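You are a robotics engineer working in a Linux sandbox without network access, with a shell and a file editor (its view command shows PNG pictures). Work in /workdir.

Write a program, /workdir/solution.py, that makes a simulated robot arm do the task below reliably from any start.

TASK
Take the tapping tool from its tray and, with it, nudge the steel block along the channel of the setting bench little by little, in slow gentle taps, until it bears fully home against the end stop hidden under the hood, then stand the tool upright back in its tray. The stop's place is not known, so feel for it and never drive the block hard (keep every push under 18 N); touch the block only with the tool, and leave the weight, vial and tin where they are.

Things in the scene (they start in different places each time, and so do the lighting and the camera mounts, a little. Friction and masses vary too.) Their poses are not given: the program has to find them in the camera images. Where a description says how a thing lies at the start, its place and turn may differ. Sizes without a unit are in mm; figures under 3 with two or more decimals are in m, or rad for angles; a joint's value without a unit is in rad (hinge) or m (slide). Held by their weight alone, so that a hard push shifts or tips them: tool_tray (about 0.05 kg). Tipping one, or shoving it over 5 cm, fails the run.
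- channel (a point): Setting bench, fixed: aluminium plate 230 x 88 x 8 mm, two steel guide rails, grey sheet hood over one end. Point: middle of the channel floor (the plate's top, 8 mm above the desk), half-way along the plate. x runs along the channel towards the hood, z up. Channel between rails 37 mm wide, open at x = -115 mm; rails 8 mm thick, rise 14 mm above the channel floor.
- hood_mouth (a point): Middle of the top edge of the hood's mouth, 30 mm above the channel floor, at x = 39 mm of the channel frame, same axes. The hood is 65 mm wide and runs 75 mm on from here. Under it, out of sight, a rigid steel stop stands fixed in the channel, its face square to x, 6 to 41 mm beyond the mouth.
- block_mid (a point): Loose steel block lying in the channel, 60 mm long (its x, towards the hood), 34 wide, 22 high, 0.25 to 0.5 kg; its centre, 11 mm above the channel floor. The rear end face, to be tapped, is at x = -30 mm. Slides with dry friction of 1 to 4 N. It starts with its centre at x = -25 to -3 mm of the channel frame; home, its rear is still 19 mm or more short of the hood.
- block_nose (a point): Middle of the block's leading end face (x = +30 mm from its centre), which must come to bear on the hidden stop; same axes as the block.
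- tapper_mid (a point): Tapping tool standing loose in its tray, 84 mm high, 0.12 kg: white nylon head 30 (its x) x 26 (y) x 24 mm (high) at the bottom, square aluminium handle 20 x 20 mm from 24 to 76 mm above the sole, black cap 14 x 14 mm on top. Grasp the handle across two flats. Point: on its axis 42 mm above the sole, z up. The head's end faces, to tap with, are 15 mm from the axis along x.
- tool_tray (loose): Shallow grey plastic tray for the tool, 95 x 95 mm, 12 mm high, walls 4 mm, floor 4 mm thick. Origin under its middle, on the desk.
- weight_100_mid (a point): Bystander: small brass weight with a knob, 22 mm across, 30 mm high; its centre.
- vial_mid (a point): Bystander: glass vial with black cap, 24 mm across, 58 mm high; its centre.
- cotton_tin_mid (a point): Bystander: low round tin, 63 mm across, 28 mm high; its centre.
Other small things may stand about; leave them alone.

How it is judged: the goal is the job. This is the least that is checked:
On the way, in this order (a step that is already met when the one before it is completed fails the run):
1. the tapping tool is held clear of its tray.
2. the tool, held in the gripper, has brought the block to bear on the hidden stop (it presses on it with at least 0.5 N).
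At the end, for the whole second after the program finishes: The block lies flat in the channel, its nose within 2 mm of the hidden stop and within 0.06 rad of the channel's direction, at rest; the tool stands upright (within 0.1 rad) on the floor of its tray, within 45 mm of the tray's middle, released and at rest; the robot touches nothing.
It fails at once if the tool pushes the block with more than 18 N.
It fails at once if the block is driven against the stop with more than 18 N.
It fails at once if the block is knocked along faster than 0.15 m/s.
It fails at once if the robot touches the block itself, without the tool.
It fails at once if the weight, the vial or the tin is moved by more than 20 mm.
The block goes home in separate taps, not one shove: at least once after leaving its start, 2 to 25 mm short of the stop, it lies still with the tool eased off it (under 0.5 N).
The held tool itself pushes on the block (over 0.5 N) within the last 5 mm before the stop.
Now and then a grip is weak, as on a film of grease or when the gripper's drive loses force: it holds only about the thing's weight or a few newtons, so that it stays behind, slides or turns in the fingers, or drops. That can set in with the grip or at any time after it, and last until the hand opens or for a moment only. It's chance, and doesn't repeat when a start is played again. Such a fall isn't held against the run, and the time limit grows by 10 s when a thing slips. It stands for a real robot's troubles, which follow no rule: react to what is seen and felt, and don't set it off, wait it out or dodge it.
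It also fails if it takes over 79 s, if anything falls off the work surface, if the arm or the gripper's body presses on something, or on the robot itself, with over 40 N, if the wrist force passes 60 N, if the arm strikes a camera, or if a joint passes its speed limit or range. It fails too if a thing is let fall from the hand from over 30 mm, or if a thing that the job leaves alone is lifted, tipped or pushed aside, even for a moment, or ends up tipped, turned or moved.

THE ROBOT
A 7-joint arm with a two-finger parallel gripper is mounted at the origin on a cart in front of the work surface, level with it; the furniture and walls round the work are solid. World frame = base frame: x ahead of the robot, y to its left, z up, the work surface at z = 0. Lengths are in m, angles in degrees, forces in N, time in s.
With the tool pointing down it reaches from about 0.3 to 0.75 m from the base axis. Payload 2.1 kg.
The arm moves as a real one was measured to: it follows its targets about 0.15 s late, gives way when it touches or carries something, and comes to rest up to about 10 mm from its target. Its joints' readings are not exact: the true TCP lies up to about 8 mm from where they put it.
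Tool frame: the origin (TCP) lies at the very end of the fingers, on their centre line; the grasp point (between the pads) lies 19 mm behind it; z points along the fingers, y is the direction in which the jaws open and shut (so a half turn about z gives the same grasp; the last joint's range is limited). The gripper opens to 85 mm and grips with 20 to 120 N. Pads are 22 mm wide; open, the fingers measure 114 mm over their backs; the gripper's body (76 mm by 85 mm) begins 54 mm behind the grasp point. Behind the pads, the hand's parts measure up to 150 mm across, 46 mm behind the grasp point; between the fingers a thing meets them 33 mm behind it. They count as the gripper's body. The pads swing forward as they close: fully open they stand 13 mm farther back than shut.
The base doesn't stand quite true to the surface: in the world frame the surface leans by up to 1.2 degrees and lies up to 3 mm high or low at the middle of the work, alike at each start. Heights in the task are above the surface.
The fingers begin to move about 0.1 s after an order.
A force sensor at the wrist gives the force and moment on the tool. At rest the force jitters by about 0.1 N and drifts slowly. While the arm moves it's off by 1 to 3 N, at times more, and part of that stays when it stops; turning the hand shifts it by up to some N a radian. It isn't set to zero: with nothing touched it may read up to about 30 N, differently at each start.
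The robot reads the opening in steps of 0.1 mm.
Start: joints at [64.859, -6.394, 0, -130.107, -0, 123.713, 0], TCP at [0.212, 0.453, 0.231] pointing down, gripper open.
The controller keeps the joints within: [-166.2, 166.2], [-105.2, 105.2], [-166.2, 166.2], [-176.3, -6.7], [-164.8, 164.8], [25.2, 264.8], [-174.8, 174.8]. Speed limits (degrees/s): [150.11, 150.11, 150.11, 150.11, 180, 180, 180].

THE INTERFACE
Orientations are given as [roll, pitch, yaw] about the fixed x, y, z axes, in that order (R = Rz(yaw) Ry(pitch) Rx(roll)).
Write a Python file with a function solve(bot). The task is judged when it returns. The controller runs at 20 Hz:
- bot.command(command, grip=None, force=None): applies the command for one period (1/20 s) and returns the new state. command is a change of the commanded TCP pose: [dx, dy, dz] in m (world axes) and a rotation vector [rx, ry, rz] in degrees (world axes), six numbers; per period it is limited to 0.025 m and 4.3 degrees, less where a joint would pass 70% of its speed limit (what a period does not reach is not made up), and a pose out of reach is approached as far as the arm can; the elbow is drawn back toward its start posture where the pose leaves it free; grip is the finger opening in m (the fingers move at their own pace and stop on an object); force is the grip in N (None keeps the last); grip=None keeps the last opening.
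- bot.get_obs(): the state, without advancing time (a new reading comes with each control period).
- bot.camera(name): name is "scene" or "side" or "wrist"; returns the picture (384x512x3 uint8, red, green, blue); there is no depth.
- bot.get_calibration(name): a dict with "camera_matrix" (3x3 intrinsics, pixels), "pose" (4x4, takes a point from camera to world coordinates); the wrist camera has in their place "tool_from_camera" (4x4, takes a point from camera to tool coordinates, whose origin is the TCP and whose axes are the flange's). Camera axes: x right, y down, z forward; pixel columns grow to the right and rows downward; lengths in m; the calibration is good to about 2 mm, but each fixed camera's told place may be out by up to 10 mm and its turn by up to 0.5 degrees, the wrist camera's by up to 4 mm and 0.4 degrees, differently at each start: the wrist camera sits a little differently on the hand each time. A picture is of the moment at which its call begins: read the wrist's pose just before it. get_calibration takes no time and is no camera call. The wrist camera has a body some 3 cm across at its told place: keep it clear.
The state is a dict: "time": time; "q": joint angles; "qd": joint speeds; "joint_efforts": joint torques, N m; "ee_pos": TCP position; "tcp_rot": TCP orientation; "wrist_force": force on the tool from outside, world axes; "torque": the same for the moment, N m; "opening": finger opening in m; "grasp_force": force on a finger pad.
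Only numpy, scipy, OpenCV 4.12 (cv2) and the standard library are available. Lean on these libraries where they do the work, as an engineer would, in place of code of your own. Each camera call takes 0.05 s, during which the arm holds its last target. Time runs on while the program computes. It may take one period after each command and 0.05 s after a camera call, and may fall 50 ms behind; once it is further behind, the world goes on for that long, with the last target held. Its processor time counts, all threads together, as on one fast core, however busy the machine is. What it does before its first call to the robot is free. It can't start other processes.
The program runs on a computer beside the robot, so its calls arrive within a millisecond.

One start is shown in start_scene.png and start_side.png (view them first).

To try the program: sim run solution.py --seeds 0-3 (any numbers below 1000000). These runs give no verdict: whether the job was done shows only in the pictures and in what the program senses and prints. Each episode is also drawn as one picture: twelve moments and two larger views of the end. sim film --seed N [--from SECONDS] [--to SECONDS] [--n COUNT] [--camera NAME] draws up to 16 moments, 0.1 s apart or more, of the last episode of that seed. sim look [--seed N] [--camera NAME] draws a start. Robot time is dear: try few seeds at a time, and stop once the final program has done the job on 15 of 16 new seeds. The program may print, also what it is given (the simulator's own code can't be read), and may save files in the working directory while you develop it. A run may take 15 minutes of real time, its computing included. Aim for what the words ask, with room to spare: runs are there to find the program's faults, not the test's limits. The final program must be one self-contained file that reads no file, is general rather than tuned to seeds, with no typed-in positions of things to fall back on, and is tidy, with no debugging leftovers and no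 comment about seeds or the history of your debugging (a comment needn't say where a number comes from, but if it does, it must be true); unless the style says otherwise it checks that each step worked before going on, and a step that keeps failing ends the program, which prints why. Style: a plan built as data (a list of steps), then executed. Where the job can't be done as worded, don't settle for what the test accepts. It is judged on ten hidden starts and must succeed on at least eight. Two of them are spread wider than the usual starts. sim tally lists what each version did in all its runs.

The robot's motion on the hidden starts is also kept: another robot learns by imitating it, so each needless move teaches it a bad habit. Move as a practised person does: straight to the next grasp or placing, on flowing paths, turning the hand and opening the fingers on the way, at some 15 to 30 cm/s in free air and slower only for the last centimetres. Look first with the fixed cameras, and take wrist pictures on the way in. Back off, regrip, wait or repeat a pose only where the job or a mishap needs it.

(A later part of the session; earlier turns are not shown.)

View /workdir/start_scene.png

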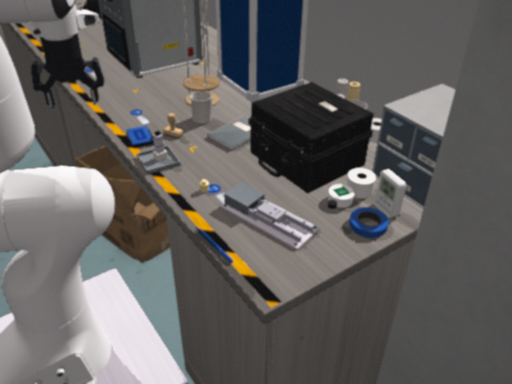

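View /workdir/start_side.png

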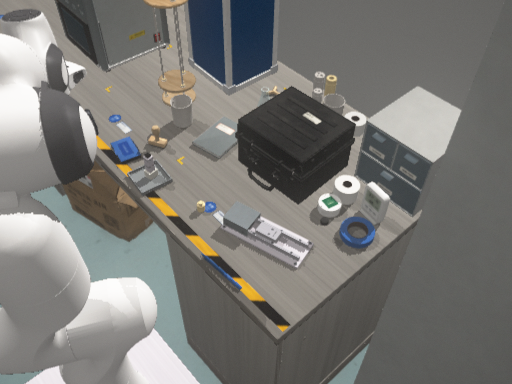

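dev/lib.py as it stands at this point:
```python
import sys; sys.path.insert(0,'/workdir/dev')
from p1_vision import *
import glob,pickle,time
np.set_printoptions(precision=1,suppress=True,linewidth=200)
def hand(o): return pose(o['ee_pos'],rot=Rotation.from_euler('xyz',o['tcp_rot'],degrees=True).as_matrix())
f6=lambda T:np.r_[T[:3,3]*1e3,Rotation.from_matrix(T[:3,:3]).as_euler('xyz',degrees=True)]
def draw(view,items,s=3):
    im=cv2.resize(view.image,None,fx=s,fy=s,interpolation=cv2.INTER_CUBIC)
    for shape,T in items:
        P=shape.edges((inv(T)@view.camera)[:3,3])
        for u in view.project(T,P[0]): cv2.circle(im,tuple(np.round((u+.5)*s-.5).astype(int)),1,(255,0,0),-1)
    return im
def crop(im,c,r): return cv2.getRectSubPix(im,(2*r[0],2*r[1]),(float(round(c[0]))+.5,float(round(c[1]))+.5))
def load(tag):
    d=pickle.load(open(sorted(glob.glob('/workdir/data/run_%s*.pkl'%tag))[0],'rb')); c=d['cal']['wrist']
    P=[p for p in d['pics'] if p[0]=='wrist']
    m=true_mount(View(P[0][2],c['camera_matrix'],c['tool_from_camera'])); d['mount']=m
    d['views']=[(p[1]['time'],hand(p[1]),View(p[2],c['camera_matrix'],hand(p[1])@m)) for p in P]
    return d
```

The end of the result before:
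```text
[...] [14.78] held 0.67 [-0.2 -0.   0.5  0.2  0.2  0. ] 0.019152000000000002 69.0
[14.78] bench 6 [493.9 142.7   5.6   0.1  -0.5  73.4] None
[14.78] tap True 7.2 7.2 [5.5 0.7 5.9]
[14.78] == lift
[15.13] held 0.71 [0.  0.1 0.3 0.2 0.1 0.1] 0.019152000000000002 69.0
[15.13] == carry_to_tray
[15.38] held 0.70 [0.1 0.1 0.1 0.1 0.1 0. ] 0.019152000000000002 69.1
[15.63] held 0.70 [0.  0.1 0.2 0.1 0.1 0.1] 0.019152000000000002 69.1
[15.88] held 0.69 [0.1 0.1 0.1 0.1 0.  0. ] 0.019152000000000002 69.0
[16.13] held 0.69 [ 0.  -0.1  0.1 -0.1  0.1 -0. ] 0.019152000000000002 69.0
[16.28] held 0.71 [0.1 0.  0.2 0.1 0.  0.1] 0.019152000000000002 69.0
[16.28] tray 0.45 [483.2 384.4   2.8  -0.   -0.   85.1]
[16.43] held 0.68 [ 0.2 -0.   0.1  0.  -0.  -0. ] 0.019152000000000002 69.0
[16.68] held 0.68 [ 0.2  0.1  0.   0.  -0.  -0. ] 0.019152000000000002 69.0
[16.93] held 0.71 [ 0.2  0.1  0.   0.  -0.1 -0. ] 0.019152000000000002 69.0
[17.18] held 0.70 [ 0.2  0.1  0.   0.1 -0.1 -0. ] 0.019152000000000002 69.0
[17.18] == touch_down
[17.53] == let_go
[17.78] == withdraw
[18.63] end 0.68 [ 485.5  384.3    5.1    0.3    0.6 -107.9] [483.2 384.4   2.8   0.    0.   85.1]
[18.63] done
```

```bash
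cd /workdir; cat > dev/t8.py <<'E'
from lib import *
r=[]
for tag,g,ts in(('b_436',pose([.463,.4035,.005],5),(1.2,1.5)),('b_280',pose([.5003,.4348,.0056],102),(2.07,))):
  d=load(tag)
  for t,h,v in d['views']:
    if min(abs(t-x) for x in ts)<.04:
        hide_hand(v); p=find_standing_tool(v,g,10,range(0,90,10)); print(t,[(round(s,2),f6(T)) for s,T in p]); U=p[0][1]
        r.append(crop(draw(v,[(TOOL,U)],6),v.project(U,[0,0,.04])*6,(300,300)))
cv2.imwrite('pics/a.png',np.hstack(r)[...,::-1])
for tag in('b_436','b_113'):
  d=load(tag); L=d['log']; c=np.cumsum([l[0][:3] for l in L],0)+d['pics'][0][1]['ee_pos']
  for l,k in zip(L,c):
    o=l[2]
    if 1.9<o['time']<3.8: print('%.2f'%o['time'],k*1e3,o['ee_pos']*1e3,o['tcp_rot'],o['qd'])
E
python3 dev/t8.py; grep -A75 '== tap_home' data/run_b_436.txt | head -60;  grep -B45 'tap True' data/run_b_436.txt; grep '   D' data/run_b_*.txt
```

View /workdir/pics/a.png

```text
1.2 [(np.float64(0.57), array([463.4, 403.8,   6.1,   0.7,  -0.2,   7.5])), (np.float64(0.48), array([463. , 403.3,   4.7,   0.9,  -0.4,  96.1]))]
1.5 [(np.float64(0.22), array([463.2, 406.9,   2.2,  -1.4,   0.1,  14.1])), (np.float64(0.43), array([462.9, 405.4,  -0.3,   1. ,  -0.4,  98.7]))]
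2.0667 [(np.float64(0.29), array([497.9, 431.8,   4.1,   0. ,  -0.4,  97.7])), (np.float64(0.31), array([ 497.6,  434.8,    1.3,   -2.1,   -0.5, -171.5]))]
1.95 [456.  400.9 135.9] [451.6 389.5 138.5] [179.5   0.2  65.6] [ -2.5   6.6   1.    7.9   1.9  -0.1 -12.9]
2.00 [457.1 402.6 133.9] [453.2 390.8 138.1] [179.5   0.1  66.4] [ -3.6   5.    3.9   6.3   0.6   0.1 -21.9]
2.05 [458.2 404.5 131.1] [453.9 392.3 137.8] [179.6   0.1  67.8] [ -5.3   4.6   7.    5.6   0.    0.  -34. ]
2.10 [459.4 406.4 127.3] [454.1 394.2 137.1] [179.6   0.   70. ] [ -7.3   5.3   9.7   5.5  -0.   -0.  -47.4]
2.20 [461.8 409.6 117.6] [454.1 398.2 133.9] [179.9   0.   75.8] [ -9.6   8.8  11.5   6.5   0.   -0.  -53.6]
2.25 [462.7 410.6 111.7] [454.2 399.4 131.2] [-179.9    0.1   78.2] [ -8.7   9.8   9.6   6.3   0.   -0.1 -49.3]
2.35 [463.7 411.8  98.6] [454.9 401.5 122.6] [-179.4    0.3   84.1] [-10.1  15.3  10.8   6.4   0.1   4.9 -55.2]
2.40 [463.9 411.9  91.6] [455.5 402.3 116.9] [-179.2    0.3   86.6] [ -8.9  15.5   9.1   5.5   0.1   7.4 -50.3]
2.50 [463.9 412.   77.8] [456.7 403.8 102.7] [-178.9    0.3   91.5] [ -7.8  17.9   8.    1.9  -0.   13.5 -37.7]
2.55 [464.1 412.1  71.5] [457.  404.1  95. ] [-178.8    0.3   93. ] [ -5.7  16.5   5.8   1.3  -0.   14.  -25.2]
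2.65 [464.1 412.1  60.8] [457.9 404.7  79.7] [-178.8    0.3   94.8] [ -3.1  16.1   3.5  -0.1   0.   16.  -12.7]
2.70 [464.3 412.1  56.5] [458.1 404.9  72.9] [-178.8    0.3   95.3] [-1.9 13.5  2.4  0.   0.  14.4 -8.1]
2.75 [464.4 412.1  53. ] [458.4 405.4  66.9] [-178.8    0.2   95.6] [-1.3 12.9  2.   0.   0.1 14.6 -5. ]
2.80 [464.5 412.   50.3] [458.8 405.9  61.3] [-178.9    0.2   95.8] [-0.8 11.6  1.6  0.1 -0.  13.9 -2.9]
2.85 [464.5 412.   48.2] [459.2 406.5  56.5] [-179.     0.1   96. ] [-0.5  9.9  1.1 -0.   0.  12.4 -1.4]
2.90 [464.6 411.9  46.7] [459.6 406.9  52.6] [-179.2    0.1   96. ] [-0.4  7.8  0.8 -0.   0.  10.6 -0.8]
2.95 [464.6 411.7  45.9] [460.  407.5  49.7] [-179.3    0.    96.1] [-0.3  5.8  0.7  0.1 -0.   8.4 -0.5]
3.00 [464.6 411.4  45.6] [460.4 408.   47.6] [-179.4   -0.1   96.1] [-0.4  3.8  0.4 -0.  -0.   6.3 -0.3]
3.05 [464.5 411.   45.7] [460.9 408.4  46.5] [-179.5   -0.1   96.1] [-0.4  1.8  0.4 -0.2  0.   4.3 -0.1]
3.10 [464.4 410.6  45.8] [461.3 408.6  46.1] [-179.6   -0.2   96.1] [-0.3  0.1  0.3 -0.7  0.1  2.8  0. ]
3.15 [464.3 410.1  45.8] [461.6 408.8  46.2] [-179.7   -0.2   96.1] [-0.2  0.2  0.  -0.1  0.   1.9  0. ]
3.20 [464.1 409.7  45.8] [462.  408.9  46.2] [-179.7   -0.3   96.1] [-0.3  0.  -0.1 -0.2  0.1  1.4  0. ]
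3.25 [463.8 409.2  45.7] [462.2 408.8  46.2] [-179.8   -0.3   96.1] [-0.3  0.   0.  -0.6  0.   1.4 -0. ]
3.30 [463.5 408.7  45.7] [462.3 408.6  46. ] [-179.8   -0.3   96.1] [-0.3  0.   0.  -1.2 -0.1  1.4 -0.1]
3.35 [463.2 408.3  45.7] [462.3 408.4  45.7] [-179.8   -0.3   96. ] [-0.2  0.  -0.1 -1.3 -0.   1.4  0.1]
3.40 [463.  407.9  45.7] [462.1 408.1  45.3] [-179.8   -0.3   96. ] [-0.2 -0.  -0.1 -1.4 -0.   1.4  0. ]
3.45 [462.7 407.5  45.8] [461.9 407.8  44.9] [-179.8   -0.3   96. ] [ 0.  -0.1 -0.1 -1.5 -0.1  1.2  0.1]
3.50 [462.4 407.1  45.9] [461.7 407.6  44.5] [-179.8   -0.3   96. ] [-0.1 -0.   0.1 -1.3  0.   1.1 -0. ]
3.55 [462.2 406.8  46.1] [461.5 407.4  44.2] [-179.8   -0.3   96. ] [ 0.1  0.  -0.  -1.1 -0.4  1.1 -0. ]
3.60 [462.  406.5  46.3] [461.4 407.2  43.9] [-179.8   -0.3   96.1] [ 0.   0.  -0.  -0.8 -0.6  0.8  0. ]
3.65 [461.9 406.3  46.6] [461.2 407.1  43.7] [-179.8   -0.3   96.1] [ 0.1  0.  -0.  -0.6 -0.8  0.7  0.1]
3.70 [461.7 406.   46.9] [461.3 406.9  43.6] [-179.8   -0.2   96.1] [-0.1  0.1  0.1 -0.4 -1.   0.4 -0.1]
3.75 [461.5 405.8  47.1] [461.3 406.7  43.5] [-179.9   -0.2   96.1] [-0.   0.  -0.  -0.2 -1.   0.2 -0.1]
1.98 [497.3 407.  116.8] [488.5 394.3 132.4] [179.5   0.3  75.6] [-12.5  18.2  11.5  16.2   0.   -0.1 -53.5]
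2.03 [498.3 408.1 111. ] [490.7 396.  128.5] [179.7   0.4  77.9] [-10.1  15.3  10.4  12.7  -0.    0.  -48.5]
2.13 [499.2 409.9  98.1] [491.9 399.1 119.1] [-179.7    0.6   83.7] [-10.3  15.4  11.8   9.1   0.   -0.  -53.9]
2.18 [499.5 410.6  91.2] [491.9 400.3 113.9] [-179.4    0.7   86.2] [ -8.8  14.   10.    7.   -0.    2.9 -49. ]
2.28 [499.4 411.5  77.6] [491.8 402.8 101.3] [-178.9    0.5   92. ] [ -9.7  15.7  11.3   3.1  -0.    9.9 -54.2]
2.33 [499.6 411.6  71.1] [491.6 403.8  94.5] [-178.6    0.4   94.4] [ -8.4  14.8   9.6   2.6   0.   10.7 -49.2]
2.43 [499.9 411.6  59.8] [491.2 405.5  79.8] [-178.4    0.1  100.2] [ -9.6  15.3  10.8   0.3  -1.2  13.8 -53.1]
2.48 [500.3 411.5  55.3] [491.1 405.9  72.9] [-178.3   -0.1  102.4] [ -7.6  13.6   8.2   0.6  -1.5  13.2 -37.6]
2.53 [500.8 411.3  51.7] [491.5 406.2  66.5] [-178.3   -0.2  104.1] [ -6.   13.    5.9  -0.   -1.9  14.7 -28. ]
2.58 [501.2 411.1  49. ] [492.2 406.4  60.5] [-178.4   -0.3  105.3] [ -4.3  12.1   4.1   0.   -2.4  14.6 -20.1]
2.63 [501.7 410.9  47.1] [493.2 406.4  55.2] [-178.5   -0.3  106.2] [ -3.   10.3   2.8  -0.   -2.7  13.6 -14.7]
2.68 [502.1 410.7  46. ] [494.1 406.6  50.9] [-178.7   -0.3  106.9] [-2.   8.1  1.8 -0.  -2.7 11.7 -9.8]
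2.73 [502.4 410.4  45.5] [495.1 406.7  47.8] [-178.9   -0.3  107.4] [-0.9  5.6  0.8 -0.1 -2.7  9.5 -5.9]
2.78 [502.6 410.1  45.4] [496. 407.  46.] [-179.1   -0.3  107.7] [-0.2  3.1  0.3  0.1 -2.5  6.9 -2.9]
2.83 [502.7 409.8  45.6] [496.9 407.4  45.2] [-179.3   -0.3  107.8] [-0.   1.1  0.1  0.1 -2.4  4.5 -0.8]
2.88 [502.7 409.4  45.9] [497.6 407.7  45.3] [-179.5   -0.3  107.9] [-0.1 -0.4 -0.   0.3 -2.1  2.9 -0. ]
2.93 [502.6 408.9  46. ] [498.4 408.   45.5] [-179.7   -0.3  108. ] [-0.   0.2 -0.1 -0.1 -1.4  2.4  0.1]
2.98 [502.4 408.5  46.1] [498.8 408.2  45.6] [-179.8   -0.3  108. ] [-0.  -0.   0.  -0.  -0.9  1.9  0.1]
3.03 [502.1 408.   46.2] [499.1 408.3  45.8] [-179.8   -0.3  108.1] [-0.1 -0.1  0.   0.1 -0.6  0.7  0. ]
3.08 [501.8 407.5  46.3] [499.3 408.3  45.8] [-179.9   -0.3  108.1] [-0.   0.   0.  -0.1 -0.3  0.7 -0. ]
3.13 [501.5 407.   46.3] [499.4 408.3  45.8] [-179.9   -0.3  108.1] [-0.1 -0.  -0.  -0.3 -0.1  0.6  0. ]
3.18 [501.2 406.5  46.4] [499.4 408.2  45.6] [-179.9   -0.3  108.1] [-0.1  0.1 -0.1 -0.8  0.   0.7 -0.1]
3.23 [500.9 406.   46.5] [499.3 407.9  45.3] [-179.9   -0.3  108.1] [-0.2  0.1 -0.  -1.  -0.   1.   0. ]
3.28 [500.6 405.5  46.6] [499.2 407.6  45. ] [-179.9   -0.3  108.1] [-0.3  0.  -0.  -1.3 -0.   1.1 -0. ]
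3.33 [500.3 405.1  46.7] [499.1 407.3  44.7] [-179.9   -0.3  108. ] [-0.2 -0.  -0.  -1.3  0.   1.1  0.6]
3.38 [500.  404.7  46.9] [499.  407.1  44.3] [-179.9   -0.3  108. ] [-0.2 -0.  -0.  -1.3  0.1  1.1  1.8]
3.43 [499.7 404.3  47.2] [498.8 406.9  44. ] [-179.9   -0.3  107.9] [-0.1 -0.  -0.1 -1.1 -0.3  0.9  2.7]
3.48 [499.5 404.   47.5] [498.7 406.7  43.8] [-179.9   -0.2  107.7] [-0.1 -0.1  0.1 -0.8 -0.5  0.8  3.3]
3.53 [499.2 403.7  47.8] [498.6 406.6  43.5] [-179.9   -0.2  107.6] [-0.  -0.   0.  -0.6 -0.6  0.7  3.6]
3.58 [499.  403.4  48.1] [498.6 406.4  43.4] [-179.9   -0.2  107.4] [-0.  -0.   0.  -0.5 -0.7  0.5  3.7]
3.63 [498.8 403.1  48.5] [498.6 406.3  43.3] [-179.9   -0.2  107.2] [ 0.1 -0.3  0.  -0.6 -0.7  0.2  3.7]
3.68 [498.6 402.9  48.9] [498.5 406.2  43.4] [-179.9   -0.1  107.1] [-0.  -0.7  0.  -0.8 -0.9  0.1  3.5]
3.73 [498.4 402.6  49.2] [498.5 406.   43.6] [-179.9   -0.1  107. ] [-0.  -1.2  0.1 -1.1 -0.8  0.   3.2]
3.78 [498.2 402.4  49.5] [498.3 405.8  44. ] [-179.9   -0.1  106.8] [-0.  -1.5 -0.  -1.3 -0.7 -0.1  2.8]
[8.30] == tap_home
[8.35]    P [-46.3  -1.    5.1] 0.1
[8.40]    P [-46.2  -1.4   5.1] 0.4
[8.45]    P [-46.1  -1.6   5. ] 0.3
[8.50]    P [-45.7  -1.8   5. ] 0.5
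[8.55]    P [-44.9  -1.9   4.9] 0.5
[8.60]    P [-43.7  -2.1   4.7] 0.3
[8.65]    P [-42.3  -2.2   4.6] 0.1
[8.70]    P [-40.6  -2.3   4.5] 0.2
[8.75]    P [-39.   -2.5   4.4] 0.0
[8.80]    P [-37.4  -2.6   4.3] 0.2
[8.85]    P [-36.1  -2.7   4.2] 0.7
[8.90]    P [-35.2  -2.8   4.1] 1.3
[8.95]    P [-34.5  -2.8   4. ] 1.3
[9.00]    P [-33.8  -2.9   4. ] 1.5
[9.05]    R [-33.   -2.9   3.9] 1.0
[9.10]    R [-32.   -3.    3.8] 1.0
[9.15]    R [-31.3  -3.    3.8] 0.8
[9.20]    R [-31.1  -3.    3.7] 0.1
[9.25]    R [-31.5  -2.9   3.7] -0.4
[9.40] held 0.58 [ 0.3  0.  -0.   0.  -0.3  0.3] 0.019152000000000002 69.6
[9.40] bench 6 [518.5  15.5   4.9  -0.1   0.8  92.9] -32.5
[9.40] tap False -31.1 -32.5 [-33.8  -2.1   5.5]
[9.45]    P [-39.1  -1.7   5.9] 0.3
[9.50]    P [-39.8  -1.7   6.1] 0.3
[9.55]    P [-39.7  -1.7   6.4] 0.1
[9.60]    P [-39.   -1.6   6.6] 0.1
[9.65]    P [-37.8  -1.4   6.6] -0.0
[9.70]    P [-36.2  -1.1   6.6] -0.0
[9.75]    P [-34.6  -0.8   6.6] -0.3
[9.80]    P [-33.1  -0.4   6.3] -0.4
[9.85]    P [-31.9  -0.1   6.1] 0.2
[9.90]    P [-31.1  -0.2   6. ] 0.6
[9.95]    P [-30.7  -0.1   5.9] 0.8
[10.00]    P [-30.2  -0.1   5.9] 0.9
[10.05]    P [-29.5  -0.1   5.9] 0.7
[10.10]    P [-28.6  -0.    5.9] 0.7
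[10.15]    P [-27.4  -0.    5.9] 0.8
[10.20]    R [-26.2   0.    6. ] 0.7
[10.25]    R [-24.9   0.1   6. ] 0.8
[10.30]    R [-23.9   0.1   6. ] 0.4
[10.35]    R [-23.6   0.1   6. ] -0.4
[10.40]    R [-24.1   0.2   6. ] -0.9
[10.55] held 0.58 [ 0.4  0.1 -0.1  0.2 -0.3  0.3] 0.019152000000000002 69.6
[10.55] bench 5 [518.9  15.5   5.3  -0.7   0.6  93. ] None
[10.55] tap False -23.6 -23.6 [-25.3   0.8   5.6]
[10.60]    P [-30.4   1.3   5.6] 0.4
[10.65]    P [-31.    1.3   5.5] 0.3
[10.70]    P [-30.7   1.3   5.5] 0.3
[10.75]    P [-29.8   1.2   5.6] -0.0
[10.80]    P [-28.6   1.    5.6] -0.1
[10.85]    P [-27.1   0.8   5.7] -0.3
[10.90]    P [-25.5   0.6   5.7] 0.1
[10.95]    P [-24.2   0.4   5.8] -0.2
[11.00]    P [-23.    0.2   5.9] 0.4
[11.05]    P [-22.4   0.2   6. ] 0.7
[11.10]    P [-21.8   0.1   6. ] 1.0
[11.15]    P [-21.3   0.    6. ] 1.2
[11.20]    P [-20.5  -0.    6. ] 0.8
[11.25]    P [-19.5  -0.2   6.1] 0.8
[11.20]    P [-20.5  -0.    6. ] 0.8
[11.25]    P [-19.5  -0.2   6.1] 0.8
[11.30]    P [-18.4  -0.2   6. ] 1.1
[11.35]    R [-17.3  -0.3   6. ] 0.8
[11.40]    R [-16.1  -0.4   6.1] 0.6
[11.45]    R [-15.2  -0.5   6.1] 0.3
[11.50]    R [-15.   -0.5   6.1] -0.3
[11.55]    R [-15.6  -0.5   6.1] -0.5
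[11.70] held 0.57 [ 0.4  0.1 -0.1  0.1 -0.3  0.4] 0.019152000000000002 69.6
[11.70] bench 6 [519.   15.9   6.2  -1.3  -0.6  92.7] -15.3
[11.70] tap False -15.0 -15.3 [-17.1  -0.4   5.1]
[11.75]    P [-21.9  -0.    5.1] 0.2
[11.80]    P [-22.5   0.    5.1] 0.1
[11.85]    P [-22.3   0.    5.1] 0.1
[11.90]    P [-21.6  -0.    5.1] 0.1
[11.95]    P [-20.4  -0.1   5.1] -0.4
[12.00]    P [-18.9  -0.3   5.2] -0.4
[12.05]    P [-17.5  -0.5   5.3] -0.0
[12.10]    P [-16.1  -0.8   5.5] -0.0
[12.15]    P [-15.   -0.9   5.7] 0.4
[12.20]    P [-14.4  -1.    5.8] 0.7
[12.25]    P [-13.9  -1.1   6. ] 0.8
[12.30]    P [-13.3  -1.    5.9] 0.9
[12.35]    P [-12.5  -1.    6. ] 0.9
[12.40]    P [-11.6  -0.9   5.9] 0.9
[12.45]    P [-11.4  -1.    6. ] 1.6
[12.50]    P [-11.3  -0.9   6.1] 3.0
[12.55]    P [-11.3  -0.9   6.1] 3.7
[12.60]    P [-11.3  -0.9   6.1] 4.3
[12.65]    P [-11.2  -0.9   6.1] 5.1
[12.70]    P [-11.2  -0.9   6.2] 5.6
[12.75]    P [-11.2  -0.9   6.2] 6.5
[12.80]    P [-11.1  -0.9   6.2] 7.1
[12.85]    P [-11.1  -0.9   6.2] 7.8
[12.90]    P [-11.   -0.9   6.2] 8.3
[12.95]    R [-11.   -0.9   6.2] 9.1
[13.00]    R [-11.   -0.9   6.2] 9.1
[13.05]    R [-11.1  -0.9   6.2] 7.9
[13.10]    R [-11.3  -0.8   6.2] 5.4
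[13.15]    R [-11.4  -0.8   6.2] 3.5
[13.20]    R [-11.6  -0.7   6.2] 1.3
[13.25]    R [-11.8  -0.3   6.1] -0.2
[13.30]    R [-12.3   0.2   5.9] -0.4
[13.45] held 0.57 [ 0.4  0.2 -0.1  0.2 -0.4  0.4] 0.019152000000000002 69.8
[13.45] bench 6 [518.1  15.3   7.    0.4   0.6  92.7] None
[13.45] tap True -11.0 -11.0 [-13.   -0.1   5. ]
data/run_b_280.txt:[19.42]    D 16.1 [-0.3 -0.3 -0.2]
data/run_b_280.txt:[19.47]    D 13.0 [-0.1 -0.2  0.6]
data/run_b_280.txt:[19.52]    D 10.3 [-0.2 -0.6  0.4]
data/run_b_280.txt:[19.57]    D 8.3 [-0.1 -0.4  0.4]
data/run_b_280.txt:[19.62]    D 6.7 [-0.4 -0.6  0.5]
data/run_b_280.txt:[19.67]    D 5.3 [ 0.1 -0.3  0.7]
data/run_b_280.txt:[19.72]    D 4.6 [-1.3 -1.4  4.3]
data/run_b_436.txt:[16.70]    D 16.7 [ 0.  -0.5  0.2]
data/run_b_436.txt:[16.75]    D 13.2 [ 0.5 -0.1 -0.4]
data/run_b_436.txt:[16.80]    D 10.4 [ 0.5  0.5 -0.6]
data/run_b_436.txt:[16.85]    D 8.3 [ 0.5  0.5 -0.5]
data/run_b_436.txt:[16.90]    D 6.6 [ 0.1  0.6 -0.2]
data/run_b_436.txt:[16.95]    D 5.2 [0.1 0.6 0.3]
data/run_b_436.txt:[17.00]    D 4.2 [0.3 0.2 0.2]
data/run_b_436.txt:[17.05]    D 3.6 [-0.9 -0.6  5.4]
data/run_b_514.txt:[17.23]    D 15.8 [-0.1 -0.8  0.1]
data/run_b_514.txt:[17.28]    D 12.5 [-0.5 -0.4  0.3]
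data/run_b_514.txt:[17.33]    D 9.9 [-0.2  0.   0.3]
data/run_b_514.txt:[17.38]    D 7.8 [-0.3 -0.5  0.5]
data/run_b_514.txt:[17.43]    D 6.2 [-0.5 -0.6  0.1]
data/run_b_514.txt:[17.48]    D 4.9 [-0.  -0.5  0.1]
data/run_b_514.txt:[17.53]    D 3.9 [-4.3 -3.  14.1]
```

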